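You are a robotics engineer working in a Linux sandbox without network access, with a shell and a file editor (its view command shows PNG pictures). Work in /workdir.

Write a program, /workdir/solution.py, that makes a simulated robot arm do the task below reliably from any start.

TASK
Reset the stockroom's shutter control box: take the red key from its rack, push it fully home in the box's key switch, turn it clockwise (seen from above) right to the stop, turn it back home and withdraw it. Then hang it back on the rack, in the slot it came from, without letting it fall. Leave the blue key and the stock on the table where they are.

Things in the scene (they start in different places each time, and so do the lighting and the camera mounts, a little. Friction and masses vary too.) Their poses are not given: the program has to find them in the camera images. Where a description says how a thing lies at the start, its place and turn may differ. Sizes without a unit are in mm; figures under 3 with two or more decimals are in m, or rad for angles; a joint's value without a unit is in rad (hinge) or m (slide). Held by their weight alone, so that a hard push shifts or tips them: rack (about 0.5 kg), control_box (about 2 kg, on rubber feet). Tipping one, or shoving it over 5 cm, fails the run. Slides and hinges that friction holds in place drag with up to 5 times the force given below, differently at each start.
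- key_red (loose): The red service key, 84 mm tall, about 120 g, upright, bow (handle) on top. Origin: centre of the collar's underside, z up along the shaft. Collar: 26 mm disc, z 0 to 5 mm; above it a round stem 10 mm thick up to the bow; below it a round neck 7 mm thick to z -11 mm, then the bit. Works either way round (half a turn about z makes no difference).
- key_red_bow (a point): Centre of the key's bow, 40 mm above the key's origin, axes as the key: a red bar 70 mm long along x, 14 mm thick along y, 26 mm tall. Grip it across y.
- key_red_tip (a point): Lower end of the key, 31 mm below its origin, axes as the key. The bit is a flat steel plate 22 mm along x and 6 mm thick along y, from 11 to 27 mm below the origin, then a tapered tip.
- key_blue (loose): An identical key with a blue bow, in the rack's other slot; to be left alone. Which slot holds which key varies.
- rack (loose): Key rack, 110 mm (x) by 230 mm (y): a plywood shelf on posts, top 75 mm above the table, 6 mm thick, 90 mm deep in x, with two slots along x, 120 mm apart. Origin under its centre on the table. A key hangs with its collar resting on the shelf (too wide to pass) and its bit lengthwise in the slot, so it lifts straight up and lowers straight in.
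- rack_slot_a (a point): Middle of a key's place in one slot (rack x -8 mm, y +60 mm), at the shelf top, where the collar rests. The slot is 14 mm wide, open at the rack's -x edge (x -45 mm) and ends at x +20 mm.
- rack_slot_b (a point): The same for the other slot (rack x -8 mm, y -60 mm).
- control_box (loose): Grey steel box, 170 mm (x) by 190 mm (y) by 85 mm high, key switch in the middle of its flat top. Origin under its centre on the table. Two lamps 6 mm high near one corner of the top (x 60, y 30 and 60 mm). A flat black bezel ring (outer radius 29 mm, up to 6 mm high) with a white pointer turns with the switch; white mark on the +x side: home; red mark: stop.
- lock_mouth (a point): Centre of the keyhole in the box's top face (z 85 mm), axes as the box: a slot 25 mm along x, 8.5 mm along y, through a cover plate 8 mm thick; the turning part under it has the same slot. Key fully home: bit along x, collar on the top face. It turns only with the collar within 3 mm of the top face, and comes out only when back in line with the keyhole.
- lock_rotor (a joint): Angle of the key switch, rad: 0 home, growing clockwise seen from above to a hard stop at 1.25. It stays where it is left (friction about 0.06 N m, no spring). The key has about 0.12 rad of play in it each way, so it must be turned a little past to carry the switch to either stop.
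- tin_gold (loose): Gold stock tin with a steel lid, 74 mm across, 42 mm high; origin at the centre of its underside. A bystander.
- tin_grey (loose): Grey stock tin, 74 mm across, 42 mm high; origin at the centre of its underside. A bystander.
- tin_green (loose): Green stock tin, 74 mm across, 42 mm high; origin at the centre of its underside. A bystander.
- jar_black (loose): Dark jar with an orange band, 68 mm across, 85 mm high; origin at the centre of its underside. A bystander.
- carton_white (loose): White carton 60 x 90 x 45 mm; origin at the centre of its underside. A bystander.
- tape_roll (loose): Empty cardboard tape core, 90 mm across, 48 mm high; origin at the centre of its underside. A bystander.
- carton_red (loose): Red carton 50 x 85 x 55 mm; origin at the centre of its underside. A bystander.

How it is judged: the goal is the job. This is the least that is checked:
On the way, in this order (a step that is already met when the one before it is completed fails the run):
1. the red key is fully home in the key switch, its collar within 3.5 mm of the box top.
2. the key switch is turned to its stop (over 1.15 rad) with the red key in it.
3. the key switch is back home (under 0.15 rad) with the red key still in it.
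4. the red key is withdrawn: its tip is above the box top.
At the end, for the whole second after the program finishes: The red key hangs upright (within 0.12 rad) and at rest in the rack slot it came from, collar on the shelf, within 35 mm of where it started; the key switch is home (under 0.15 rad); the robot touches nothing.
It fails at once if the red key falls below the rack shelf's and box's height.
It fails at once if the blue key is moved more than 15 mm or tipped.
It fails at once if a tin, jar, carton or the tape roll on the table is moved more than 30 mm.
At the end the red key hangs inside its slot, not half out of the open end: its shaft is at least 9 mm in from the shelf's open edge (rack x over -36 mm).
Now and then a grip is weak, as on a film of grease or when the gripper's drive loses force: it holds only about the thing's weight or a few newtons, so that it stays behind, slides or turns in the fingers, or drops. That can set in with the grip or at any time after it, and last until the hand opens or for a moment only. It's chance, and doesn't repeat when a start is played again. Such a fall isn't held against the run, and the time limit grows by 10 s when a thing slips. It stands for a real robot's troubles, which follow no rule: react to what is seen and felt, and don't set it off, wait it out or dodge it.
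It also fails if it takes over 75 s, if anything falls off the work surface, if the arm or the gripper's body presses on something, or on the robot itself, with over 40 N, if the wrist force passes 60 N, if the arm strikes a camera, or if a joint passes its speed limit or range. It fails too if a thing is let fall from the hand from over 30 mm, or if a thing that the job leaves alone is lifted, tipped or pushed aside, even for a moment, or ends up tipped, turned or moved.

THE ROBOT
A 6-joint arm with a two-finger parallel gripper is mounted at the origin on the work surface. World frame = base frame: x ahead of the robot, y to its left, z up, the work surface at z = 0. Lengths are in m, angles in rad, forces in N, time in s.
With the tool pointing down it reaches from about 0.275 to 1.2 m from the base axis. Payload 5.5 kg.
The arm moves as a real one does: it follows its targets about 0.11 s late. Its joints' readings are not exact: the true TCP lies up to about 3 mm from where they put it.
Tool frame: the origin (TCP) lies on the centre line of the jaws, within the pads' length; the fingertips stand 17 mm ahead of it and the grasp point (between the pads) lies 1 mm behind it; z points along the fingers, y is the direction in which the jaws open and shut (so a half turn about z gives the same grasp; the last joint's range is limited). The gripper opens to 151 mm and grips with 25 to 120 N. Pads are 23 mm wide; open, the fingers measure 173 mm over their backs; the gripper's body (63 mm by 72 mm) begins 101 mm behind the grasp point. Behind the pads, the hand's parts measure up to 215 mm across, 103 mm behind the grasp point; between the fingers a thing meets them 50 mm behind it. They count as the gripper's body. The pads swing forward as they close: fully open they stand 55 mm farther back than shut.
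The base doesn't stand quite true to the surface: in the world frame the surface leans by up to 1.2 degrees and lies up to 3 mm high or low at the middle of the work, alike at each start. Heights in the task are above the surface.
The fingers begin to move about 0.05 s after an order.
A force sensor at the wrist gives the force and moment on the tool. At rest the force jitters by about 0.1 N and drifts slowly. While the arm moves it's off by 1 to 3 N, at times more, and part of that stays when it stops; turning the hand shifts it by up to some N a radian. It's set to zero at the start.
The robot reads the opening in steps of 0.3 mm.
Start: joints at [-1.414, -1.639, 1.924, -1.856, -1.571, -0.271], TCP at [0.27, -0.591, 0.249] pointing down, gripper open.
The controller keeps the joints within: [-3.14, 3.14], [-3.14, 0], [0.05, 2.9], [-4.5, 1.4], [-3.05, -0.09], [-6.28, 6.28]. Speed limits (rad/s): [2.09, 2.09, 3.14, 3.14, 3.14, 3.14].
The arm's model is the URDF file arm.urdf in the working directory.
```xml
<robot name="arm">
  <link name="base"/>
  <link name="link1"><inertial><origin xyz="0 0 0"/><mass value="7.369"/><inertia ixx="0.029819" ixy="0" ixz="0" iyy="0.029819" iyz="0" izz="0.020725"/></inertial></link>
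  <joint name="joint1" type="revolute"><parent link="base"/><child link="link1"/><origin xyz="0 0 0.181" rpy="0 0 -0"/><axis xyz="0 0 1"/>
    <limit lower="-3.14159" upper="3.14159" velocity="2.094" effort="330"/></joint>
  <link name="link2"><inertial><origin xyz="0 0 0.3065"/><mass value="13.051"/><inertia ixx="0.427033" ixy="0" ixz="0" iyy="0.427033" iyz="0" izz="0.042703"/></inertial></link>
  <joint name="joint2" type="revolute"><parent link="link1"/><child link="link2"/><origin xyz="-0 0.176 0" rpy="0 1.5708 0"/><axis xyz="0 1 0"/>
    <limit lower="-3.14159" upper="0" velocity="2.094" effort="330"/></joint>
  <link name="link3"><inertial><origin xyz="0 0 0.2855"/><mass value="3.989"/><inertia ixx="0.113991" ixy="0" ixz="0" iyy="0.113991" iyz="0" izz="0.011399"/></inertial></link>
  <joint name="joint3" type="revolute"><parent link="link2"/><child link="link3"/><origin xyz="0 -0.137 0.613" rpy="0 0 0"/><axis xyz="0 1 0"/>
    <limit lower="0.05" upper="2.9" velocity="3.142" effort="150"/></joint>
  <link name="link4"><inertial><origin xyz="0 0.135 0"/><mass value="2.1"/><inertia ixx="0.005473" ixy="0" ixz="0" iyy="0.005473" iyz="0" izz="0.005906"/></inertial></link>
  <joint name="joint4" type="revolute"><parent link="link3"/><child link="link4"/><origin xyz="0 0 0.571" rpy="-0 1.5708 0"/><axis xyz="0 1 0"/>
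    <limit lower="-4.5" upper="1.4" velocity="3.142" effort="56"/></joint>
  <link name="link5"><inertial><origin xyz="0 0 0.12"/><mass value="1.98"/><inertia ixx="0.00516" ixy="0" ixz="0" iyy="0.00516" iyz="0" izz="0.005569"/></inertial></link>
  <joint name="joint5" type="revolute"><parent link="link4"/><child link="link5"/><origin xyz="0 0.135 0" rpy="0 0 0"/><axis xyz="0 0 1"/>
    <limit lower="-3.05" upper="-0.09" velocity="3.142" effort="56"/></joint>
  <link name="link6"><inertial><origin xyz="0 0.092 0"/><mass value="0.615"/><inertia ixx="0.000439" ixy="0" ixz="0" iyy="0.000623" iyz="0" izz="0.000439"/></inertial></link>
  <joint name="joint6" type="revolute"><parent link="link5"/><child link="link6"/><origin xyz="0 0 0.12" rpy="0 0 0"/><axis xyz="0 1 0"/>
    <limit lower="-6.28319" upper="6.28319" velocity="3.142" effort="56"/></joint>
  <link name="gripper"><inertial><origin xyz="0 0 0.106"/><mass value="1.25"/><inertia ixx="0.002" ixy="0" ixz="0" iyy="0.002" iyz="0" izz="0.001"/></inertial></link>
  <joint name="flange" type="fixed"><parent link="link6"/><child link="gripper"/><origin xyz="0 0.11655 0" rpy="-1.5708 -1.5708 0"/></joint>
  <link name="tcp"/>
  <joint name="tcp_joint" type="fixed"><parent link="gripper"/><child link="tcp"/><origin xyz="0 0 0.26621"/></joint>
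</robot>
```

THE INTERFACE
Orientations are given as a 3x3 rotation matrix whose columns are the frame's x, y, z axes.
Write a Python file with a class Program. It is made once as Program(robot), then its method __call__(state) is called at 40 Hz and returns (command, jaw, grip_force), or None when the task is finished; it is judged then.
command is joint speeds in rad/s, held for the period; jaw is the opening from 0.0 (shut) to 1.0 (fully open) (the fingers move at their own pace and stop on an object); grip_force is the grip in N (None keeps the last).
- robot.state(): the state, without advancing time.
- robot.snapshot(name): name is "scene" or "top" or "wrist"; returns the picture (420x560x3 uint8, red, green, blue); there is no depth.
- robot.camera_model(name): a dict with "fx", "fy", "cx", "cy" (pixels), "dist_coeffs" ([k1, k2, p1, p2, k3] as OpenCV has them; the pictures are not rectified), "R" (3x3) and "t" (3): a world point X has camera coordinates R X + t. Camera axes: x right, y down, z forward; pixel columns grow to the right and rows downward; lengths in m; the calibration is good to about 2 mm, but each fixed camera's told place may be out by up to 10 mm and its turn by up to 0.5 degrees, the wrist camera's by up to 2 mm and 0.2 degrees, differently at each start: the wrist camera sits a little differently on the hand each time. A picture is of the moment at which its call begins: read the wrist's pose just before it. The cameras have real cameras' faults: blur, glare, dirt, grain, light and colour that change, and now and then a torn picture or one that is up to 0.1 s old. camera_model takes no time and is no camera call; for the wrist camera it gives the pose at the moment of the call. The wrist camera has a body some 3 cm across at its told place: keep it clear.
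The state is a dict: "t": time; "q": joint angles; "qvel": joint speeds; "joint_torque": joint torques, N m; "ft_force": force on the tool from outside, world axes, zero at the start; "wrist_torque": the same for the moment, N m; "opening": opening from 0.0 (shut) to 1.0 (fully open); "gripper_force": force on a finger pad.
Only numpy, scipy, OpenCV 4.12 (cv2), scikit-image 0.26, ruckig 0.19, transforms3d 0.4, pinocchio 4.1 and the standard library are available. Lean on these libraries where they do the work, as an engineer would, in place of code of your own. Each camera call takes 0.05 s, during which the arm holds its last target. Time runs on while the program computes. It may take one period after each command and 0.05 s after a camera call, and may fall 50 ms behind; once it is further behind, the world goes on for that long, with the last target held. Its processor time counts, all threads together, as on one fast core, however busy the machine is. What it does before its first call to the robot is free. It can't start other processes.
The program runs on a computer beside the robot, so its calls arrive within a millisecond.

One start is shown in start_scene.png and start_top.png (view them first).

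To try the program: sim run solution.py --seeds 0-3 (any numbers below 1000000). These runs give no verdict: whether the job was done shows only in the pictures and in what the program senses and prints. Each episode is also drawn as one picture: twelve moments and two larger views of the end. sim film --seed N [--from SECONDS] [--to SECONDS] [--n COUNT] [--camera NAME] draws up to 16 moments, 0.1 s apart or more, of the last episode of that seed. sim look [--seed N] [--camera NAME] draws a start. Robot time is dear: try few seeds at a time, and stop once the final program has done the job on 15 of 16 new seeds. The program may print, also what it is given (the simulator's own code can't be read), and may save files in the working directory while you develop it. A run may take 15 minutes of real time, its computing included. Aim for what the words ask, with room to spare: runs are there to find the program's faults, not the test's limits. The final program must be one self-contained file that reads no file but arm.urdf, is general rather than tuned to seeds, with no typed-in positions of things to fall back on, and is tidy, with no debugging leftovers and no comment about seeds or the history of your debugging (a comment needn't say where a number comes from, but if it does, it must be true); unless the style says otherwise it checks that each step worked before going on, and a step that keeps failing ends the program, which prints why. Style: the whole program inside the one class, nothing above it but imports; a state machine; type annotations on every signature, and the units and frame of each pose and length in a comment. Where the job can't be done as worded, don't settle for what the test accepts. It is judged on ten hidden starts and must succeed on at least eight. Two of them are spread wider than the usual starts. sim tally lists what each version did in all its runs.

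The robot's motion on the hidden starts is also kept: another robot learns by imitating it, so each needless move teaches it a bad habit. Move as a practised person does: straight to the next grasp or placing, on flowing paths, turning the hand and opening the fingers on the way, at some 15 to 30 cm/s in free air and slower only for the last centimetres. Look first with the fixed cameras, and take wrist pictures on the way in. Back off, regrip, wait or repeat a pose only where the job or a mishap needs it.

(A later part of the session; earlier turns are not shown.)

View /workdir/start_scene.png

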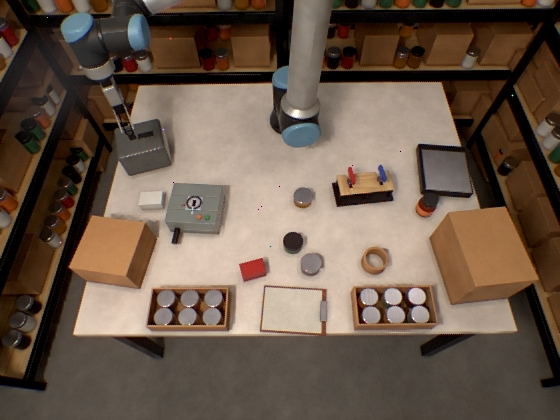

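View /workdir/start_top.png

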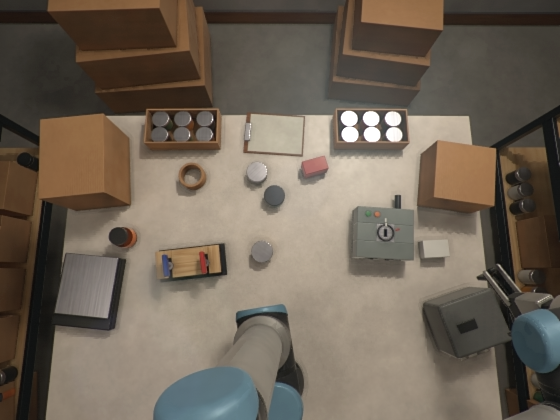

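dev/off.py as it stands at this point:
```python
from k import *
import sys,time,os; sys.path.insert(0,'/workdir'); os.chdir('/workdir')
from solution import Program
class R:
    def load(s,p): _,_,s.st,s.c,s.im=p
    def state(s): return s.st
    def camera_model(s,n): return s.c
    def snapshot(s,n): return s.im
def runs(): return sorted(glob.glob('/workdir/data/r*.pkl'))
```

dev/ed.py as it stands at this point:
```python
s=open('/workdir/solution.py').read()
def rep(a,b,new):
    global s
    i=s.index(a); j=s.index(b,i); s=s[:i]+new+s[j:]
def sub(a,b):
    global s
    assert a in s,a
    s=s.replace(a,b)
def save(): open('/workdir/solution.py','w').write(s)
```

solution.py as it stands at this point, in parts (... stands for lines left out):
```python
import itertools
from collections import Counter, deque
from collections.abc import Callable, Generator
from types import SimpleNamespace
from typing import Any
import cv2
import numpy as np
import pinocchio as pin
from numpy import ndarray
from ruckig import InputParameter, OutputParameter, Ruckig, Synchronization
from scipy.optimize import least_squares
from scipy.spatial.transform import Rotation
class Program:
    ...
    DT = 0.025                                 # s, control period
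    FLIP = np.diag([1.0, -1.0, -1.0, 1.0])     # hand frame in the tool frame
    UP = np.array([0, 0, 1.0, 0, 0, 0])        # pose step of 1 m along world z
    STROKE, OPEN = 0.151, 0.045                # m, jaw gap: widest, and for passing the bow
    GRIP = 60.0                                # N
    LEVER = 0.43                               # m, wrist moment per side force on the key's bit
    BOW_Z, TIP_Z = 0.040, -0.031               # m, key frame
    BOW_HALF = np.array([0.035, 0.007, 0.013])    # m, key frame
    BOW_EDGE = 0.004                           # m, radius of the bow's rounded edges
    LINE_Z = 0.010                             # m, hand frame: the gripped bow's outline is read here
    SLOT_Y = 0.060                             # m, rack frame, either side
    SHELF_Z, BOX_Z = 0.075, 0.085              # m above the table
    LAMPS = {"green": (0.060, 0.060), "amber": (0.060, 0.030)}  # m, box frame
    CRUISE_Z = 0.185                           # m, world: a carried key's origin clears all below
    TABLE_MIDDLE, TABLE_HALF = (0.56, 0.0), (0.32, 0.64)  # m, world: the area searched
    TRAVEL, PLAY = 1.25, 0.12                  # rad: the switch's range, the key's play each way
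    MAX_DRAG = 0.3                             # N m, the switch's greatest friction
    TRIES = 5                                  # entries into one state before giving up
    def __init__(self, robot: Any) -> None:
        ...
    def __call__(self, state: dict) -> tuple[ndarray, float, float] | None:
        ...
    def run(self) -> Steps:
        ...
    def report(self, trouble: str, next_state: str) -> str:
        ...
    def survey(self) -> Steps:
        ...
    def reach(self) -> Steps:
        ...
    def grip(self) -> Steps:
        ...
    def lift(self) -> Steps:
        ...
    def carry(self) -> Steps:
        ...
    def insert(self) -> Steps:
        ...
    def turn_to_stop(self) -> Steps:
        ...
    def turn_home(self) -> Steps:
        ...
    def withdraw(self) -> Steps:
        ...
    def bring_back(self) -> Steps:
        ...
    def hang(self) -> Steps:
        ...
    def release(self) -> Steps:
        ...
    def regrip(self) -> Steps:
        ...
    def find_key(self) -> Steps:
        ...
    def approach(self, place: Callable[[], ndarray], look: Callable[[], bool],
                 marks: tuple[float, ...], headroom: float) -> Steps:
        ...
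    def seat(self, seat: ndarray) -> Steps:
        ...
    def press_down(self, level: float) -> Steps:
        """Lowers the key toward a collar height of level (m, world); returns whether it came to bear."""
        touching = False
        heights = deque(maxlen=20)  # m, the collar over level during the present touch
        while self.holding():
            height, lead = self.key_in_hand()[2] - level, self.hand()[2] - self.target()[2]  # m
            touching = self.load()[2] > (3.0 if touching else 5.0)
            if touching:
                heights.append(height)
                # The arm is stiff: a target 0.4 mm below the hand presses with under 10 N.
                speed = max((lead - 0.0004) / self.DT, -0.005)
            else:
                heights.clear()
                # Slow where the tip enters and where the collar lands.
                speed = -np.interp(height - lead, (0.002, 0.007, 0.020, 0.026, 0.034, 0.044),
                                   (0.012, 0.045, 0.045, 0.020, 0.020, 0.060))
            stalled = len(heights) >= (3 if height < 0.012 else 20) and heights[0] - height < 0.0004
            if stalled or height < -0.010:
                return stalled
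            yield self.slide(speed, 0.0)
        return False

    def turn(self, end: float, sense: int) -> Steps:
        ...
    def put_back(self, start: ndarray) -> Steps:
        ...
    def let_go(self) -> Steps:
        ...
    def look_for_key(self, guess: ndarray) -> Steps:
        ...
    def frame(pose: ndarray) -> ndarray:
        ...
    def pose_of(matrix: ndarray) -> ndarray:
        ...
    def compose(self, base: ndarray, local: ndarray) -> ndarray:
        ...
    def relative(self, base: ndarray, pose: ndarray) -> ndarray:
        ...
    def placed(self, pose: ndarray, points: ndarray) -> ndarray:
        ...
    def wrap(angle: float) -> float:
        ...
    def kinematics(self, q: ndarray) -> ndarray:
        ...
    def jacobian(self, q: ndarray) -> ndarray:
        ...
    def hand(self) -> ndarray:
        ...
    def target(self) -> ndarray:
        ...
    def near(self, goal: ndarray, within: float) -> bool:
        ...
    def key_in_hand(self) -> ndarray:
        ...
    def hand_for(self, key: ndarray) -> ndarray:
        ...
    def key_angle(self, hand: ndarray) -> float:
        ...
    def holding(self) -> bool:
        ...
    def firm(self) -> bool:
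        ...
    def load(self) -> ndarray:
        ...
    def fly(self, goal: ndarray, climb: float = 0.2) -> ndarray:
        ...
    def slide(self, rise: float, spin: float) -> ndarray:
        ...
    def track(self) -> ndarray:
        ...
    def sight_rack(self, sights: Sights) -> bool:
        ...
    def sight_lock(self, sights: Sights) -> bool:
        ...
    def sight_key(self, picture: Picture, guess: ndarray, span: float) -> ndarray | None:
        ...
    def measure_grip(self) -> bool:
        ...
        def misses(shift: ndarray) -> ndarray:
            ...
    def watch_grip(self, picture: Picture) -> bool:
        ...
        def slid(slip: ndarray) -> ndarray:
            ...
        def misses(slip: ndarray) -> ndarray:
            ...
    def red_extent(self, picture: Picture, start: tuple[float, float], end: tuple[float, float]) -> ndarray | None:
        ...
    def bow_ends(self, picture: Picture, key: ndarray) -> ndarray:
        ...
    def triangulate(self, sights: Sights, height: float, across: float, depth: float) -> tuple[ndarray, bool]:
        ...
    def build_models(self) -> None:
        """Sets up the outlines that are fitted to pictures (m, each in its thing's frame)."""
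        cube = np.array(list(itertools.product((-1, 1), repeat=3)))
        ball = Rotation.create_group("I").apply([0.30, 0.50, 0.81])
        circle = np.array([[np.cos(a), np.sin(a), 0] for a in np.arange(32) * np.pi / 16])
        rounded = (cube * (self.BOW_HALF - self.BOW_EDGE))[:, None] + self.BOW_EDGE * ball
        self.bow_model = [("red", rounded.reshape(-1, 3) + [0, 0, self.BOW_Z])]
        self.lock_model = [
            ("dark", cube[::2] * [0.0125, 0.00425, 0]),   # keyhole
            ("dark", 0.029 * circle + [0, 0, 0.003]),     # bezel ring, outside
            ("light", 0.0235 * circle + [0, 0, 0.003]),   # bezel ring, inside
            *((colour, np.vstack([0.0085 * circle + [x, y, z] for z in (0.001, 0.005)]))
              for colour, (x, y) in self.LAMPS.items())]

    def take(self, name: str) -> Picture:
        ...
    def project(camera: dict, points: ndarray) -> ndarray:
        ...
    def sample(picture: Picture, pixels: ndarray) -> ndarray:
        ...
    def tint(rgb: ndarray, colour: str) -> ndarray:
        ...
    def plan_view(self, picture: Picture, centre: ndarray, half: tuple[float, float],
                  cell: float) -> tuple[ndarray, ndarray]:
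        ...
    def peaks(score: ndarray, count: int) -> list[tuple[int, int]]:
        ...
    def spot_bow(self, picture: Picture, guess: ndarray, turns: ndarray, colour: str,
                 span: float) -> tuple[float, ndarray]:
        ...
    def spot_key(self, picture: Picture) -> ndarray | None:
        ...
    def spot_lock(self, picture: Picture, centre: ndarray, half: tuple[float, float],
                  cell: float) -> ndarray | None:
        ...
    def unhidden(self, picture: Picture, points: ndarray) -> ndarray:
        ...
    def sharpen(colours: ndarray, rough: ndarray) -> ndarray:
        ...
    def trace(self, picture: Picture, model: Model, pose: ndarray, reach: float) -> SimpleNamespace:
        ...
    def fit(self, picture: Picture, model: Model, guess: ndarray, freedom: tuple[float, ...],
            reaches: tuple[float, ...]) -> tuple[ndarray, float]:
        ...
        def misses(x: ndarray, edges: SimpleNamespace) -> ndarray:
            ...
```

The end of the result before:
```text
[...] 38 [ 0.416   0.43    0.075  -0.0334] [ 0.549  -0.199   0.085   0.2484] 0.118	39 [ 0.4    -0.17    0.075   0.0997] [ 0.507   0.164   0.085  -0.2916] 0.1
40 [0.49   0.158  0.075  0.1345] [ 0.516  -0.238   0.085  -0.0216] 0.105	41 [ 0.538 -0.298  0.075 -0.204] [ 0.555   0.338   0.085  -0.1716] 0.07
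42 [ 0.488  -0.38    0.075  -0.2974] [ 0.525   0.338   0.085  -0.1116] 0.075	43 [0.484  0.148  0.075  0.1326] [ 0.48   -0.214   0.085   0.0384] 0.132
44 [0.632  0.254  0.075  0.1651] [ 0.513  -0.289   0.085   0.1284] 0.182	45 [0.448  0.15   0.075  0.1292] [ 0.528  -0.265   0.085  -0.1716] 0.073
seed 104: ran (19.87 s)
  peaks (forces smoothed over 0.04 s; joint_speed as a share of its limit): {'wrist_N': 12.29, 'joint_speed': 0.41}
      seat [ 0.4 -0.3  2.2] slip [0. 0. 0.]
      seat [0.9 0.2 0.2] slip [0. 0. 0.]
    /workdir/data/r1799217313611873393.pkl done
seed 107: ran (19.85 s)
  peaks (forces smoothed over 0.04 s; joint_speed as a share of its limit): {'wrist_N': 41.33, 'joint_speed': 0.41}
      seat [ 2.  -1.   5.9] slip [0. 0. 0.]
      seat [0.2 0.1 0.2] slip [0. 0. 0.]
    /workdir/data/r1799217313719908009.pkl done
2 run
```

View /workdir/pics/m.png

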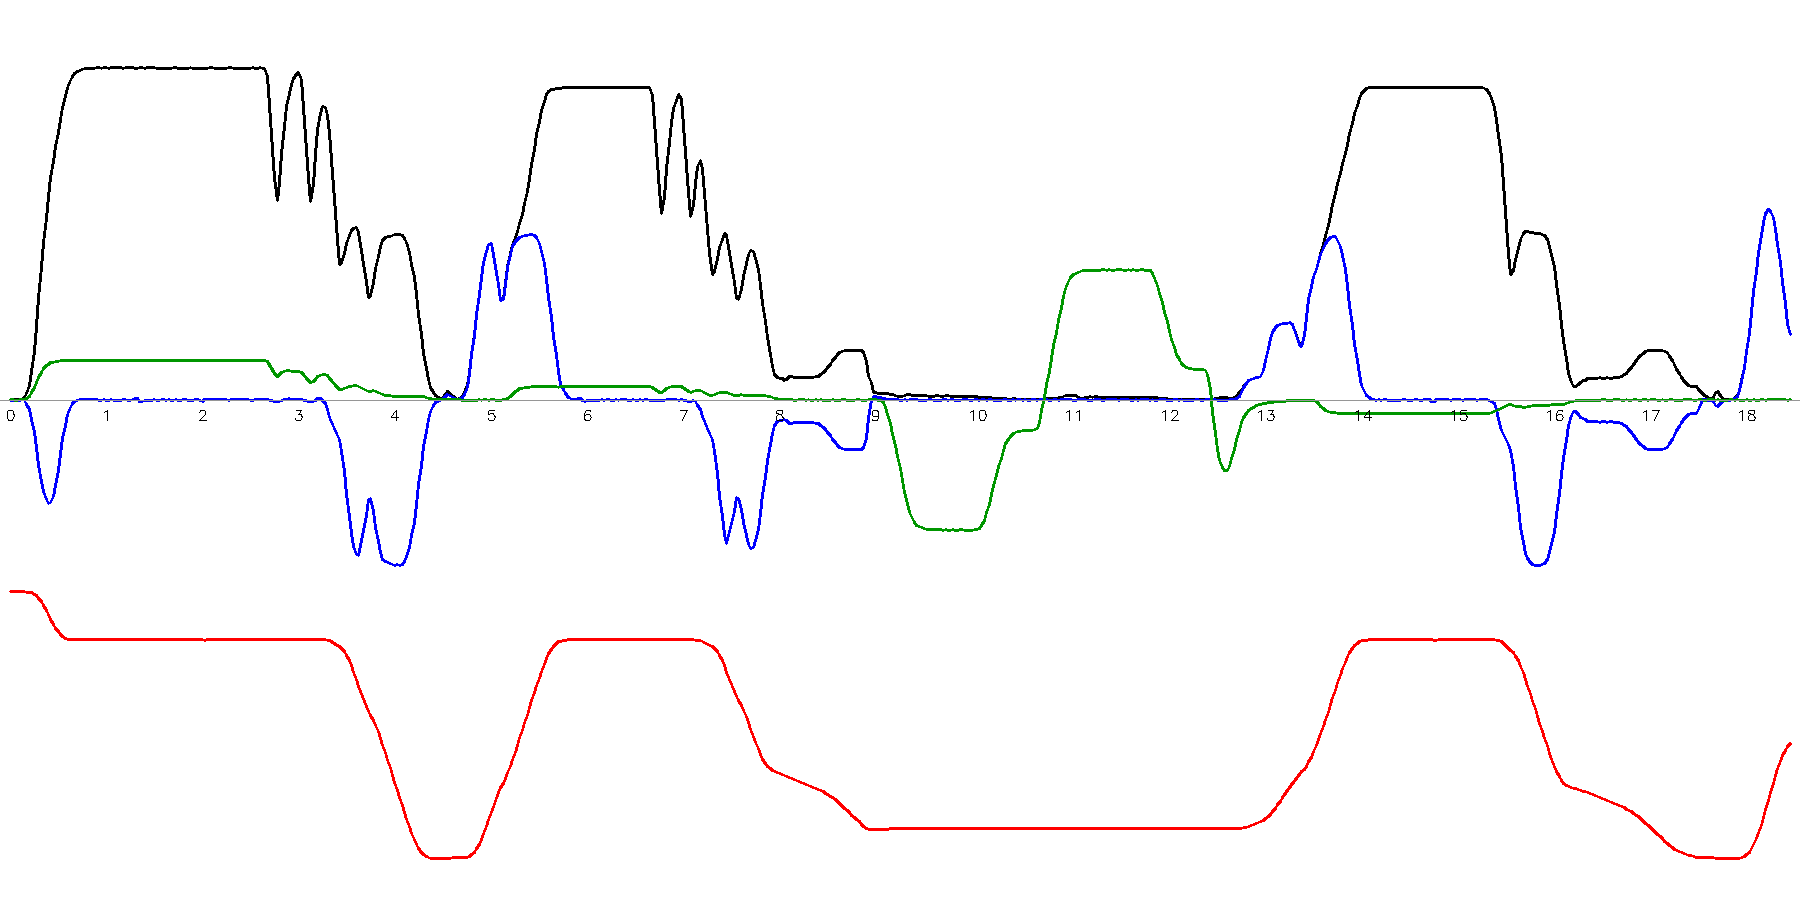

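```bash
cd /workdir/dev; cat > ev2.py <<'E'
from off import *
from multiprocessing import Pool
circle = np.array([[np.cos(a), np.sin(a), 0] for a in np.arange(32) * np.pi / 16])
def one(f):
    log,pics=pickle.load(open(f,'rb')); r=R(); r.load(pics[0]); p=Program(r)
    if not any(l[0]=='insert' for l in log) or any(l[0]=='regrip' for l in log): return None
    pr=[l for l in log if l[0]=='probe']; seat=[l for l in log if l[0]=='insert'][-1][3]
    r.load([x for x in pics if x[0]=='survey'][-1]); pic=p.take('top'); p.key=p.spot_key(pic); l0=p.spot_lock(pic,np.r_[p.TABLE_MIDDLE,.085],p.TABLE_HALF,.003); S=[]
    for pc in pics[1:]:
        r.load(pc); p.now=pc[2]
        if pc[0]=='reach': p.sight_rack(S)
        elif pc[0]=='grip': p.gap=0.; p.measure_grip()
    out=[]
    for zs,zr in VAR:
        p.lock_model[1:]=[('dark',.029*circle+[0,0,zr]),('light',.0235*circle+[0,0,zr])]+[(c,np.vstack([.0085*circle+[x,y,z] for z in zs])) for c,(x,y) in p.LAMPS.items()]
        p.lock=l0.copy(); L=[]
        for pc in pics:
            if pc[0]=='carry': r.load(pc); p.now=pc[2]; p.sight_lock(L)
        p.held=p.gripped; aim=p.hand_for(p.lock); Rm=p.frame(aim)[:3,:3]; e=[np.nan]*2
        if pr: c=(pr[0][2]-aim[:3])@Rm; e=[c[:2,0].mean(),c[2:,1].mean()]
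        out.append(np.r_[e,seat[2]-aim[2],p.lock[2]-.085+.0076*p.lock[1],L[-1][1][2]-.085+.0076*p.lock[1],np.sign(p.lock[1])/1e3]*1e3)
    return out
VAR=[((.001,.005),.003),((.005,),.003),((.006,),.003),((.006,),.002),((.006,),.004),((.003,),.003)]
E=np.array([x for x in Pool(4).map(one,runs()) if x is not None])
for i,v in enumerate(VAR):
    e=E[:,i]; print(v,'+',np.nanmean(e[e[:,-1]>0],0)[:5].round(1),'-',np.nanmean(e[e[:,-1]<0],0)[:5].round(1),'sd',np.nanstd(e,0)[:5].round(2),'max',e[:,2].max().round(1))
E
python ev2.py
```

```text
((0.001, 0.005), 0.003) + [-1.3 -0.9  0.   0.4 -0.5] - [ 0.5 -0.2  2.4 -1.9 -1.2] sd [0.95 1.04 1.91 1.54 1.56] max 5.9
((0.005,), 0.003) + [-1.1 -0.9  0.5 -0.  -0.6] - [ 0.3 -0.2  1.9 -1.4 -1.1] sd [0.79 1.06 1.58 1.14 1.41] max 5.2
((0.006,), 0.003) + [-1.1 -0.9  0.6 -0.2 -0.6] - [ 0.1 -0.2  1.5 -1.  -0.9] sd [0.71 1.06 1.45 1.01 1.39] max 4.6
((0.006,), 0.002) + [-1.  -0.8  0.   0.4  0.2] - [ 0.1 -0.1  0.4  0.1  0.1] sd [0.65 1.06 1.37 0.92 1.37] max 3.5
((0.006,), 0.004) + [-1.1 -0.9  1.3 -0.9 -1.6] - [ 0.2 -0.2  2.7 -2.2 -2. ] sd [0.77 1.06 1.59 1.14 1.38] max 6.0
((0.003,), 0.003) + [-1.3 -1.  -0.   0.5 -0.6] - [ 0.5 -0.2  2.6 -2.1 -1.4] sd [0.99 1.06 2.02 1.64 1.52] max 6.3
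```

```bash
cd /workdir/dev; python - <<'E'
from ed import *
rep('            ("dark", 0.029 * circle','    def take(','''            ("dark", 0.029 * circle + [0, 0, 0.002]),     # bezel ring, outside
            ("light", 0.0235 * circle + [0, 0, 0.002]),   # bezel ring, inside
            *((colour, 0.0085 * circle + [x, y, 0.006]) for colour, (x, y) in self.LAMPS.items())]

''')
sub("(0.002, 0.007, 0.020, 0.026, 0.034, 0.044)","(0.003, 0.009, 0.021, 0.026, 0.034, 0.044)")
sub("(0.012, 0.045, 0.045, 0.020, 0.020, 0.060)","(0.014, 0.035, 0.035, 0.022, 0.022, 0.060)")
save()
E
cd ..; cat -n solution.py | sed -n 1,640p
```

```text
     1	import itertools
     2	from collections import Counter, deque
     3	from collections.abc import Callable, Generator
     4	from types import SimpleNamespace
     5	from typing import Any
     6	
     7	import cv2
     8	import numpy as np
     9	import pinocchio as pin
    10	from numpy import ndarray
    11	from ruckig import InputParameter, OutputParameter, Ruckig, Synchronization
    12	from scipy.optimize import least_squares
    13	from scipy.spatial.transform import Rotation
    14	
    15	
    16	class Program:
    17	    """Takes the red key from its rack, works the key switch with it and hangs it back.
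    18	
    19	    Units are m, rad, s, N and N m. A pose is [x, y, z, yaw, pitch, roll] (turns about z, y, x),
    20	    in the world frame unless a comment says otherwise. The hand frame is the tool frame turned
    21	    half a turn about its x axis, so that a hand pointing down has z up, as an upright key has.
    22	
    23	    Each state is a generator that yields one joint speed command per period and returns the
    24	    name of the next state:
    25	
    26	        survey > reach > grip > lift > carry > insert > turn_to_stop > turn_home
    27	               > withdraw > bring_back > hang > release > done
    28	
    29	    A key that slips is put down in the rack or the switch and taken again by regrip.
    30	    """
    31	
    32	    Steps = Generator[ndarray, None, Any]
    33	    Model = list[tuple[str, ndarray]]  # convex parts: colour, points (m, the thing's frame)
    34	    Picture = SimpleNamespace          # see take()
    35	    Sights = list[tuple[Picture, ndarray]]  # each picture with the pose that it showed
    36	
    37	    DT = 0.025                                 # s, control period
    38	    FLIP = np.diag([1.0, -1.0, -1.0, 1.0])     # hand frame in the tool frame
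    39	    UP = np.array([0, 0, 1.0, 0, 0, 0])        # pose step of 1 m along world z
    40	    STROKE, OPEN = 0.151, 0.045                # m, jaw gap: widest, and for passing the bow
    41	    GRIP = 60.0                                # N
    42	    LEVER = 0.43                               # m, wrist moment per side force on the key's bit
    43	    BOW_Z, TIP_Z = 0.040, -0.031               # m, key frame
    44	    BOW_HALF = np.array([0.035, 0.007, 0.013])    # m, key frame
    45	    BOW_EDGE = 0.004                           # m, radius of the bow's rounded edges
    46	    LINE_Z = 0.010                             # m, hand frame: the gripped bow's outline is read here
    47	    SLOT_Y = 0.060                             # m, rack frame, either side
    48	    SHELF_Z, BOX_Z = 0.075, 0.085              # m above the table
    49	    LAMPS = {"green": (0.060, 0.060), "amber": (0.060, 0.030)}  # m, box frame
    50	    CRUISE_Z = 0.185                           # m, world: a carried key's origin clears all below
    51	    TABLE_MIDDLE, TABLE_HALF = (0.56, 0.0), (0.32, 0.64)  # m, world: the area searched
    52	    TRAVEL, PLAY = 1.25, 0.12                  # rad: the switch's range, the key's play each way
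    53	    MAX_DRAG = 0.3                             # N m, the switch's greatest friction
    54	    TRIES = 5                                  # entries into one state before giving up
    55	
    56	    def __init__(self, robot: Any) -> None:
    57	        cv2.setNumThreads(1)
    58	        self.arm = pin.buildModelFromUrdf("arm.urdf")
    59	        self.arm_data = self.arm.createData()
    60	        self.tcp_id = self.arm.getFrameId("tcp")
    61	        self.build_models()
    62	
    63	        self.robot = robot
    64	        self.now = robot.state()
    65	        self.q = self.now["q"].copy()  # rad, the joint targets that the commands add up to
    66	        self.planner = Ruckig(6, self.DT)
    67	        self.plan, self.planned = InputParameter(6), OutputParameter(6)
    68	        self.plan.current_position = self.hand()
    69	        self.plan.max_acceleration = [0.8, 0.8, 0.8, 4.0, 4.0, 4.0]
    70	        self.plan.max_jerk = [6.0, 6.0, 8.0, 30.0, 30.0, 30.0]
    71	        self.plan.per_dof_synchronization = [
    72	            Synchronization.No if axis == 2 else Synchronization.Time for axis in range(6)]
    73	        self.gap = self.STROKE              # m, ordered jaw gap
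    74	        self.wrenches = deque(maxlen=12)    # latest wrist readings (N, N m, world axes)
    75	        self.bias = np.zeros(6)             # the reading with nothing touched
    76	
    77	        self.lock = np.zeros(6)       # pose of the keyhole's mouth
    78	        self.home = np.zeros(6)       # pose of the key hanging in its slot
    79	        self.key = np.zeros(6)        # pose of the key while the hand is off it
    80	        self.held = np.zeros(6)       # pose of the gripped key in the hand frame
    81	        self.gripped = np.zeros(6)    # the same when the fingers closed
    82	        self.gripped_ends = np.zeros(2)  # m, hand x: where the bow's ends showed then
    83	        self.slipped = False          # the key has moved in the present grip
    84	        self.in_lock = False          # the key was last seated in the switch, not the rack
    85	        self.stops_reached = 0        # 1 once turned to the stop, 2 once back home
    86	        self.state = "survey"
    87	        self.machine = self.run()
    88	
    89	    def __call__(self, state: dict) -> tuple[ndarray, float, float] | None:
    90	        self.now = state
    91	        self.wrenches.append(np.r_[state["ft_force"], state["wrist_torque"]])
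    92	        command = next(self.machine, None)
    93	        return None if command is None else (command, self.gap / self.STROKE, self.GRIP)
    94	
    95	    def run(self) -> Steps:
    96	        """Steps through the states; one that has to be repeated too often ends the program."""
    97	        entries = Counter()
    98	        while self.state not in ("done", "failed"):
    99	            entries[self.state] += 1
   100	            if entries[self.state] > self.TRIES:
   101	                self.state = self.report(f"giving up: {self.state} keeps failing", "failed")
   102	            else:
   103	                self.state = yield from getattr(self, self.state)()
   104	
   105	    def report(self, trouble: str, next_state: str) -> str:
   106	        print(f"{self.now['t']:.1f} s, {self.state}: {trouble}")
   107	        return next_state
   108	
   109	    # ---------------------------------------------------------------- states
   110	
   111	    def survey(self) -> Steps:
   112	        """Finds the rack, the red key and the switch roughly with a fixed camera."""
   113	        for camera in ("top", "scene"):
   114	            picture = self.take(camera)
   115	            key = self.spot_key(picture)
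   116	            lock = self.spot_lock(picture, np.r_[self.TABLE_MIDDLE, self.BOX_Z], self.TABLE_HALF, 0.003)
   117	            yield self.fly(self.target())
   118	            if key is not None and lock is not None:
   119	                self.key, self.lock = key, lock
   120	                return "reach"
   121	        return self.report("the keys or the switch can't be seen", "survey")
   122	
   123	    def reach(self) -> Steps:
   124	        """Brings the open fingers round the bow, measuring rack and key on the way in."""
   125	        self.gap = self.OPEN
   126	        sights = []
   127	        seen = yield from self.approach(
   128	            lambda: self.key + self.BOW_Z * self.UP, lambda: self.sight_rack(sights),
   129	            marks=(0.20, 0.12, 0.05, 0.012), headroom=0.055)
   130	        if not seen:
   131	            return self.report("the wrist camera doesn't show the key in its rack", "survey")
   132	        self.home = self.key.copy()
   133	        return "grip"
   134	
   135	    def grip(self) -> Steps:
   136	        """Closes on the bow and measures where the key sits between the fingers."""
   137	        goal = self.key + self.BOW_Z * self.UP
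   138	        while not self.near(goal, 0.004):
   139	            yield self.fly(goal, 0.15)
   140	        self.gap, self.bias = 0.0, np.median(self.wrenches, axis=0)
   141	        for _ in range(20):
   142	            yield self.fly(goal)
   143	            if self.firm():
   144	                break
   145	        if not (self.firm() and self.measure_grip()):
   146	            return self.report("no firm grip on the bow", "regrip")
   147	        if self.in_lock:
   148	            return ("turn_to_stop", "turn_home", "withdraw")[self.stops_reached]
   149	        self.home[2] = self.key_in_hand()[2]
   150	        return "hang" if self.stops_reached == 2 else "lift"
   151	
   152	    def lift(self) -> Steps:
   153	        """Lifts the key straight out of its slot and sees that it has come along."""
   154	        start = self.target()
   155	        goal = start + (self.CRUISE_Z - self.key[2]) * self.UP
   156	        while self.hand()[2] < start[2] + 0.020:
   157	            yield self.fly(goal, 0.15)
   158	        if not self.watch_grip(self.take("wrist")) or self.slipped or not self.firm():
   159	            yield from self.put_back(start)
   160	            return self.report("the grip is giving way", "regrip")
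   161	        while self.hand()[2] < start[2] - self.TIP_Z:
   162	            yield self.fly(goal)
   163	        return "carry"
   164	
   165	    def carry(self) -> Steps:
   166	        """Carries the key to just above the keyhole, measuring the switch on the way in."""
   167	        sights = []
   168	        seen = yield from self.approach(
   169	            lambda: self.hand_for(self.lock + (0.004 - self.TIP_Z) * self.UP),
   170	            lambda: self.sight_lock(sights), marks=(0.17, 0.09, 0.04, 0.010), headroom=0.02)
   171	        if not self.holding():
   172	            return self.report("the key has slipped out", "find_key")
   173	        if not seen:
   174	            return self.report("the wrist camera doesn't show the switch", "bring_back")
   175	        return "insert"
   176	
   177	    def insert(self) -> Steps:
   178	        """Pushes the key home in the switch."""
   179	        seated = yield from self.seat(self.lock)
   180	        if not seated and self.holding():
   181	            return self.report("the key won't go in", "bring_back")
   182	        self.in_lock = True
   183	        if self.slipped or not self.firm():
   184	            return self.report("the grip has given way", "regrip")
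   185	        self.lock[:3] = self.key_in_hand()[:3]
   186	        return "turn_to_stop"
   187	
   188	    def turn_to_stop(self) -> Steps:
   189	        if not (yield from self.turn(-self.TRAVEL - self.PLAY, -1)):
   190	            return self.report("the switch didn't reach its stop", "regrip")
   191	        self.stops_reached = 1
   192	        return "turn_home"
   193	
   194	    def turn_home(self) -> Steps:
   195	        if not (yield from self.turn(self.PLAY, 1)):
   196	            return self.report("the switch didn't get home", "regrip")
   197	        self.stops_reached = 2
   198	        return "withdraw"
   199	
   200	    def withdraw(self) -> Steps:
   201	        """Turns the key back out of its play, in line with the keyhole, and draws it out."""
   202	        for _ in range(40):
   203	            astray = self.key_angle(self.target())
   204	            if abs(astray) < 0.02:
   205	                break
   206	            yield self.slide(0.0, -np.clip(10 * astray, -0.8, 0.8))
   207	        start = self.target()
   208	        for height, speed in ((0.003, 0.02), (0.022, 0.07)):
   209	            while self.hand()[2] < start[2] + height:
   210	                yield self.slide(speed, -5 * self.key_angle(self.target()))
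   211	                if self.load()[2] < -15.0:
   212	                    yield from self.put_back(start)
   213	                    self.stops_reached = 1
   214	                    return self.report("the key is caught in the switch", "turn_home")
   215	        if not self.watch_grip(self.take("wrist")) or self.slipped or not self.firm():
   216	            yield from self.put_back(start)
   217	            return self.report("the grip is giving way", "regrip")
   218	        while self.hand()[2] < start[2] - self.TIP_Z:
   219	            yield self.slide(0.12, 0.0)
   220	        return "bring_back"
   221	
   222	    def bring_back(self) -> Steps:
   223	        """Carries the key to just above its slot, with a look at the grip on the way in."""
   224	        yield from self.approach(
   225	            lambda: self.hand_for(self.home + (0.004 - self.TIP_Z) * self.UP),
   226	            lambda: self.watch_grip(self.take("wrist")), marks=(0.04,), headroom=0.02)
   227	        return "hang" if self.holding() else self.report("the key has slipped out", "find_key")
   228	
   229	    def hang(self) -> Steps:
   230	        """Lowers the key until its collar rests on the shelf."""
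   231	        seated = yield from self.seat(self.home)
   232	        if not seated and self.holding():
   233	            return self.report("the key won't go into its slot", "bring_back")
   234	        self.in_lock = False
   235	        return "release" if self.stops_reached == 2 else "regrip"
   236	
   237	    def release(self) -> Steps:
   238	        """Lets go, rises clear of the key and sees that it hangs in its place."""
   239	        yield from self.let_go()
   240	        goal = self.target() + 0.06 * self.UP
   241	        while not self.near(goal, 0.004):
   242	            yield self.fly(goal)
   243	        if (yield from self.look_for_key(self.home)) and np.linalg.norm((self.key - self.home)[:2]) < 0.012:
   244	            return "done"
   245	        return self.report("the key isn't hanging in its place", "regrip")
   246	
   247	    def regrip(self) -> Steps:
   248	        """Opens the fingers and looks where the key stands in the rack or the switch."""
   249	        seat = self.lock if self.in_lock else self.home
   250	        yield from self.let_go()
   251	        if (yield from self.look_for_key(np.r_[seat[:3], self.hand()[3], 0, 0])):
   252	            return "grip"
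   253	        return self.report("the key isn't where it was put down", "find_key")
   254	
   255	    def find_key(self) -> Steps:
   256	        """Looks from above whether a lost key has fallen back into the nearer of its two seats."""
   257	        hand = self.hand()
   258	        self.in_lock = np.linalg.norm((self.lock - hand)[:2]) < np.linalg.norm((self.home - hand)[:2])
   259	        seat = self.lock if self.in_lock else self.home
   260	        seat = np.r_[seat[:3], hand[3] + self.wrap(seat[3] - hand[3]), 0, 0]
   261	        goal = np.r_[seat[:2], max(hand[2], seat[2] + self.BOW_Z + 0.06), seat[3:]]
   262	        self.gap = self.OPEN
   263	        while not self.near(goal, 0.002):
   264	            yield self.fly(goal)
   265	        if (yield from self.look_for_key(seat)):
< truncated lines 266-401 >
...ray) -> ndarray:
   402	        return np.r_[matrix[:3, 3], pin.rpy.matrixToRpy(matrix[:3, :3].copy())[::-1]]
   403	
   404	    def compose(self, base: ndarray, local: ndarray) -> ndarray:
   405	        """The pose local, given in base's frame, in the frame that base is given in."""
   406	        return self.pose_of(self.frame(base) @ self.frame(local))
   407	
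   408	    def relative(self, base: ndarray, pose: ndarray) -> ndarray:
   409	        """pose in base's frame."""
   410	        return self.pose_of(np.linalg.inv(self.frame(base)) @ self.frame(pose))
   411	
   412	    def placed(self, pose: ndarray, points: ndarray) -> ndarray:
   413	        """points (m), given in pose's frame, in the frame that pose is given in."""
   414	        matrix = self.frame(pose)
   415	        return points @ matrix[:3, :3].T + matrix[:3, 3]
   416	
   417	    @staticmethod
   418	    def wrap(angle: float) -> float:
   419	        """angle (rad) less whole half turns, which make no difference to the key."""
   420	        return (angle + np.pi / 2) % np.pi - np.pi / 2
   421	
   422	    def kinematics(self, q: ndarray) -> ndarray:
   423	        """The hand frame in the world (4x4, m) at the joint angles q."""
   424	        pin.framesForwardKinematics(self.arm, self.arm_data, q)
   425	        return self.arm_data.oMf[self.tcp_id].homogeneous @ self.FLIP
   426	
   427	    def jacobian(self, q: ndarray) -> ndarray:
   428	        """The TCP's velocity and spin (world axes) per joint speed at the joint angles q."""
   429	        return pin.computeFrameJacobian(self.arm, self.arm_data, q, self.tcp_id, pin.LOCAL_WORLD_ALIGNED)
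   430	
   431	    def hand(self) -> ndarray:
   432	        """The hand's pose as the joints read it."""
   433	        return self.pose_of(self.kinematics(self.now["q"]))
   434	
   435	    def target(self) -> ndarray:
   436	        """The hand's pose as last ordered."""
   437	        return np.array(self.plan.current_position)
   438	
   439	    def near(self, goal: ndarray, within: float) -> bool:
   440	        """Whether the hand is within (m) of the pose goal, and turned like it."""
   441	        error = goal - self.hand()
   442	        return bool(np.linalg.norm(error[:3]) < within and np.linalg.norm(error[3:]) < 0.03)
   443	
   444	    def key_in_hand(self) -> ndarray:
   445	        """The gripped key's pose."""
   446	        return self.compose(self.hand(), self.held)
   447	
   448	    def hand_for(self, key: ndarray) -> ndarray:
   449	        """The hand pose that puts the gripped key at the pose key, either way round."""
   450	        key = np.r_[key[:3], self.wrap(key[3]), 0, 0]
   451	        return self.pose_of(self.frame(key) @ np.linalg.inv(self.frame(self.held)))
   452	
   453	    def key_angle(self, hand: ndarray) -> float:
   454	        """The gripped key's turn (rad, anticlockwise) from the keyhole's line at the pose hand."""
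   455	        middle = -self.TRAVEL / 2
   456	        return self.wrap(hand[3] - self.lock[3] - middle) + middle
   457	
   458	    def holding(self) -> bool:
   459	        """Whether the fingers are closed on something as thick as the bow."""
   460	        return self.gap == 0.0 and 0.008 < self.now["opening"] * self.STROKE < 0.017
   461	
   462	    def firm(self) -> bool:
   463	        """Whether the fingers also press on it about as hard as ordered."""
   464	        return self.holding() and self.now["gripper_force"] > 0.7 * self.GRIP
   465	
   466	    def load(self) -> ndarray:
   467	        """Force (N) and moment (N m) of contact on the tool, world axes."""
   468	        return self.wrenches[-1] - self.bias
   469	
   470	    def fly(self, goal: ndarray, climb: float = 0.2) -> ndarray:
   471	        """Joint speeds for one period of a smooth move to the hand pose goal, at climb (m/s) in z."""
   472	        self.plan.target_position = goal
   473	        self.plan.max_velocity = [0.25, 0.28, climb, 1.2, 1.0, 1.0]
   474	        self.planner.update(self.plan, self.planned)
   475	        self.planned.pass_to_input(self.plan)
   476	        return self.track()
   477	
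   478	    def slide(self, rise: float, spin: float) -> ndarray:
   479	        """Joint speeds that raise (m/s) and spin (rad/s) the key, giving way to side forces on it."""
   480	        moment = self.load()[3:]
   481	        side = np.array([-moment[1], moment[0]]) / self.LEVER  # N; steadier than the force reading
   482	        give = np.clip(0.0007 * (side - np.clip(side, -0.7, 0.7)), -0.008, 0.008)  # m/s
   483	        arm = (self.target() - self.compose(self.target(), self.held))[:2]  # m, from the key's axis
   484	        speed = np.r_[give + spin * np.array([-arm[1], arm[0]]), rise, spin, 0, 0]
   485	        self.plan.current_position = self.target() + speed * self.DT
   486	        self.plan.current_velocity, self.plan.current_acceleration = speed, np.zeros(6)
   487	        return self.track()
   488	
   489	    def track(self) -> ndarray:
   490	        """Joint speeds that bring the joint targets to the ordered hand pose in one period."""
   491	        wanted, q = self.frame(self.target()), self.q.copy()
   492	        for _ in range(2):
   493	            reached = self.kinematics(q)
   494	            error = np.r_[wanted[:3, 3] - reached[:3, 3], pin.log3(wanted[:3, :3] @ reached[:3, :3].T)]
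   495	            q += np.linalg.lstsq(self.jacobian(q), error, rcond=1e-3)[0]
   496	        speeds = (q - self.q) / self.DT
   497	        speeds /= max(1.0, np.max(np.abs(speeds) / (0.8 * self.arm.velocityLimit)))
   498	        self.q += speeds * self.DT
   499	        return speeds
   500	
   501	    # ---------------------------------------------------------------- measuring with the wrist camera
   502	
   503	    def sight_rack(self, sights: Sights) -> bool:
   504	        """Updates the pose of the key hanging in the rack; returns whether it is sure."""
   505	        picture = self.take("wrist")
   506	        key = self.sight_key(picture, np.r_[self.key[:2], self.SHELF_Z, self.key[3:]], 0.04)
   507	        if key is not None:
   508	            sights.append((picture, key + self.BOW_Z * self.UP))
   509	        if not sights:
   510	            return False
   511	        bow, sure = self.triangulate(sights, self.SHELF_Z + self.BOW_Z, 0.0007, 0.010)
   512	        self.key = bow - self.BOW_Z * self.UP
   513	        return sure
   514	
   515	    def sight_lock(self, sights: Sights) -> bool:
   516	        """Updates the switch's pose and checks the grip; returns whether the pose is sure."""
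   517	        picture = self.take("wrist")
   518	        self.watch_grip(picture)
   519	        guess = self.spot_lock(picture, self.lock[:3], (0.076, 0.076), 0.002)
   520	        lock, match = self.fit(picture, self.lock_model, self.lock if guess is None else guess,
   521	                               (0.01, 0.01, 0.005, 0.2, 0, 0), (5, 3))
   522	        if match > 0.5:
   523	            sights.append((picture, lock))
   524	        if not sights:
   525	            return False
   526	        self.lock, sure = self.triangulate(sights, self.BOX_Z, 0.0003, 0.002)
   527	        return sure
   528	
   529	    def sight_key(self, picture: Picture, guess: ndarray, span: float) -> ndarray | None:
   530	        """The pose of the key standing upright within span (m) of the pose guess, if it is seen."""
   531	        picture.fingers = False
   532	        key = self.spot_bow(picture, guess, np.linspace(-0.3, 0.3, 7), "red", span)[1]
   533	        key, match = self.fit(picture, self.bow_model, key, (0.01, 0.01, 0, 0.2, 0, 0), (6, 3))
   534	        return key if match > 0.4 else None
   535	
   536	    def measure_grip(self) -> bool:
   537	        """Measures the freshly gripped key's pose in the hand; returns whether it was seen."""
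   538	        guess = np.r_[self.relative(self.hand(), self.key)[:3] * [1, 0, 1], 0, 0, 0]  # hand frame
   539	        for _ in range(3):
   540	            picture = self.take("wrist")
   541	            ends = self.red_extent(picture, (-0.06, 0), (0.06, 0))
   542	            sides = self.red_extent(picture, (0.02, -0.016), (0.02, 0.016))
   543	            if ends is not None and abs(ends[0] - self.bow_ends(picture, guess)[0]) < 0.010:
   544	                break
   545	        else:
   546	            return False
   547	
   548	        def misses(shift: ndarray) -> ndarray:
   549	            """shift is along hand x and z (m). The near end is often lost in reflections."""
   550	            far, near = self.bow_ends(picture, guess + [shift[0], 0, shift[1], 0, 0, 0]) - ends
   551	            return np.array([far / 0.0002, 1.5 * np.tanh(near / 0.001), shift[1] / 0.003])
   552	
   553	        start = np.array([ends[0] - self.bow_ends(picture, guess)[0], 0.0])
   554	        shift = least_squares(misses, start, x_scale=0.001).x
   555	        key = guess + [shift[0], 0, shift[1], 0, 0, 0]  # hand frame
   556	        if sides is not None:  # of the bow's two long edges, the one far from the camera is sharp
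   557	            eye = self.relative(picture.hand, np.r_[picture.eye, 0, 0, 0])  # hand frame
   558	            depth = (eye[2] - key[2] - self.BOW_Z - self.LINE_Z) / (eye[2] - self.LINE_Z)
   559	            key[1] = np.clip(eye[1] + (sides[0] - eye[1]) * depth + self.BOW_HALF[1], -0.003, 0.003)
   560	        self.held, self.gripped, self.gripped_ends, self.slipped = key, key, ends, False
   561	        return True
   562	
   563	    def watch_grip(self, picture: Picture) -> bool:
   564	        """Follows the key if it has moved between the fingers; returns whether they still hold it."""
   565	        if not self.holding():
   566	            return False
   567	        middle = (-0.06, self.gripped[1]), (0.06, self.gripped[1])  # m, hand frame
   568	        ends = self.red_extent(picture, *middle)
   569	        if ends is None:
   570	            return True
   571	        if abs(ends[0] - self.gripped_ends[0]) < 0.002:  # the far end moves most, and has least behind it
   572	            self.held, self.slipped = self.gripped, False
   573	            return True
   574	        if not self.slipped:  # a torn picture or something red behind mustn't pass for a slip
   575	            again = self.red_extent(self.take("wrist"), *middle)
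   576	            if again is None or abs(again[0] - self.gripped_ends[0]) < 0.002:
   577	                return True
   578	            ends = again
   579	
   580	        def slid(slip: ndarray) -> ndarray:
   581	            """The key's pose (hand frame) when risen by slip[0] (m), swung about the TCP by slip[1] (rad)."""
   582	            return self.compose(np.array([0, 0, 0, 0, slip[1], 0]), self.gripped + slip[0] * self.UP)
   583	
   584	        def misses(slip: ndarray) -> ndarray:
   585	            shift = self.bow_ends(picture, slid(slip)) - self.bow_ends(picture, self.gripped)  # m, hand x
   586	            return np.r_[(shift - ends + self.gripped_ends) / (0.0004, 0.002), slip / (0.02, 0.04)]
   587	
   588	        slip = least_squares(misses, np.zeros(2), x_scale=(0.01, 0.1), max_nfev=12).x
   589	        self.held, self.slipped = slid(slip), True
   590	        return True
   591	
   592	    def red_extent(self, picture: Picture, start: tuple[float, float], end: tuple[float, float]) -> ndarray | None:
   593	        """Where red begins and ends along a line just under the gripped bow's top, if it does.
   594	
   595	        start and end are (x, y) and the result is the coordinate that differs: m, hand frame.
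   596	        """
   597	        axis = int(start[1] != end[1])
   598	        line = np.linspace(np.r_[start, self.LINE_Z], np.r_[end, self.LINE_Z], round((end[axis] - start[axis]) / 0.0003))
   599	        strip = line + np.linspace(-0.002, 0.002, 7)[:, None, None] * np.eye(3)[1 - axis]
   600	        colours = self.sample(picture, self.project(picture.camera, self.placed(picture.hand, strip))).mean(0)
   601	        red = np.convolve(self.tint(colours, "red"), np.ones(5) / 5, "same") > 0.4
   602	        runs = np.nonzero(np.diff(np.r_[False, red, False]))[0].reshape(-1, 2) - [0, 1]
   603	        # A deep shadow can split the bow; specks, and red things beyond either end, aren't part of it.
   604	        runs = [run for run in runs
   605	                if run[1] - run[0] > 15 and 3 < run[0] < 0.75 * len(line) and 0.15 * len(line) < run[1] < len(line) - 4]
   606	        if not runs:
   607	            return None
   608	        edges = self.sharpen(np.stack([colours] * 2), np.array([runs[0][0], runs[-1][1]]))
   609	        return np.interp(edges, np.arange(len(line)), line[:, axis])
   610	
   611	    def bow_ends(self, picture: Picture, key: ndarray) -> ndarray:
   612	        """What red_extent gives along x (m, hand frame) for the key at the pose key (hand frame)."""
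   613	        eye = self.relative(picture.hand, np.r_[picture.eye, 0, 0, 0])[:3]
   614	        rays = self.placed(key, self.bow_model[0][1]) - eye
   615	        x = eye[0] + rays[:, 0] * (self.LINE_Z - eye[2]) / rays[:, 2]
   616	        return np.array([x.min(), x.max()])
   617	
   618	    def triangulate(self, sights: Sights, height: float, across: float, depth: float) -> tuple[ndarray, bool]:
   619	        """The level pose that best agrees with the sights, and whether most of them bear it out.
   620	
   621	        The thing is expected near height (m, world). A sight is good to across (m) beside its ray
   622	        and depth (m) along it. The camera's small lag is solved for too, and sights that fit
   623	        badly, as those from late or torn pictures do, are left out.
   624	        """
   625	        equations = []  # rows of weights for x, y, z (m, world) and the lag (s), then the value
   626	        for picture, pose in sights:
   627	            ray = (pose[:3] - picture.eye) / np.linalg.norm(pose[:3] - picture.eye)
   628	            weights = (np.eye(3) - np.outer(ray, ray)) / across + np.outer(ray, ray) / depth
   629	            doubt = 1 + np.linalg.norm(picture.velocity) / 0.25
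   630	            equations.append(weights @ np.c_[np.eye(3), picture.velocity, pose[:3]] / doubt)
   631	        expected = np.array([[0, 0, 1, 0, height], [0, 0, 0, 1, 0]]) / [[0.005], [0.006]]
   632	        options = []
   633	        for count in range(max(1, len(sights) - 3), len(sights) + 1):
   634	            for kept in itertools.combinations(range(len(sights)), count):
   635	                rows = np.vstack([expected, *(equations[i] for i in kept)])
   636	                solution = np.linalg.lstsq(rows[:, :4], rows[:, 4])[0]
   637	                cost = np.sum((rows[:, :4] @ solution - rows[:, 4]) ** 2) + 12.0 * (len(sights) - count)
   638	                options.append((cost, kept, solution[:3]))
   639	        _, kept, point = min(options, key=lambda option: option[0])
   640	        yaws = np.array([sights[i][1][3] for i in kept[-3:]])
```

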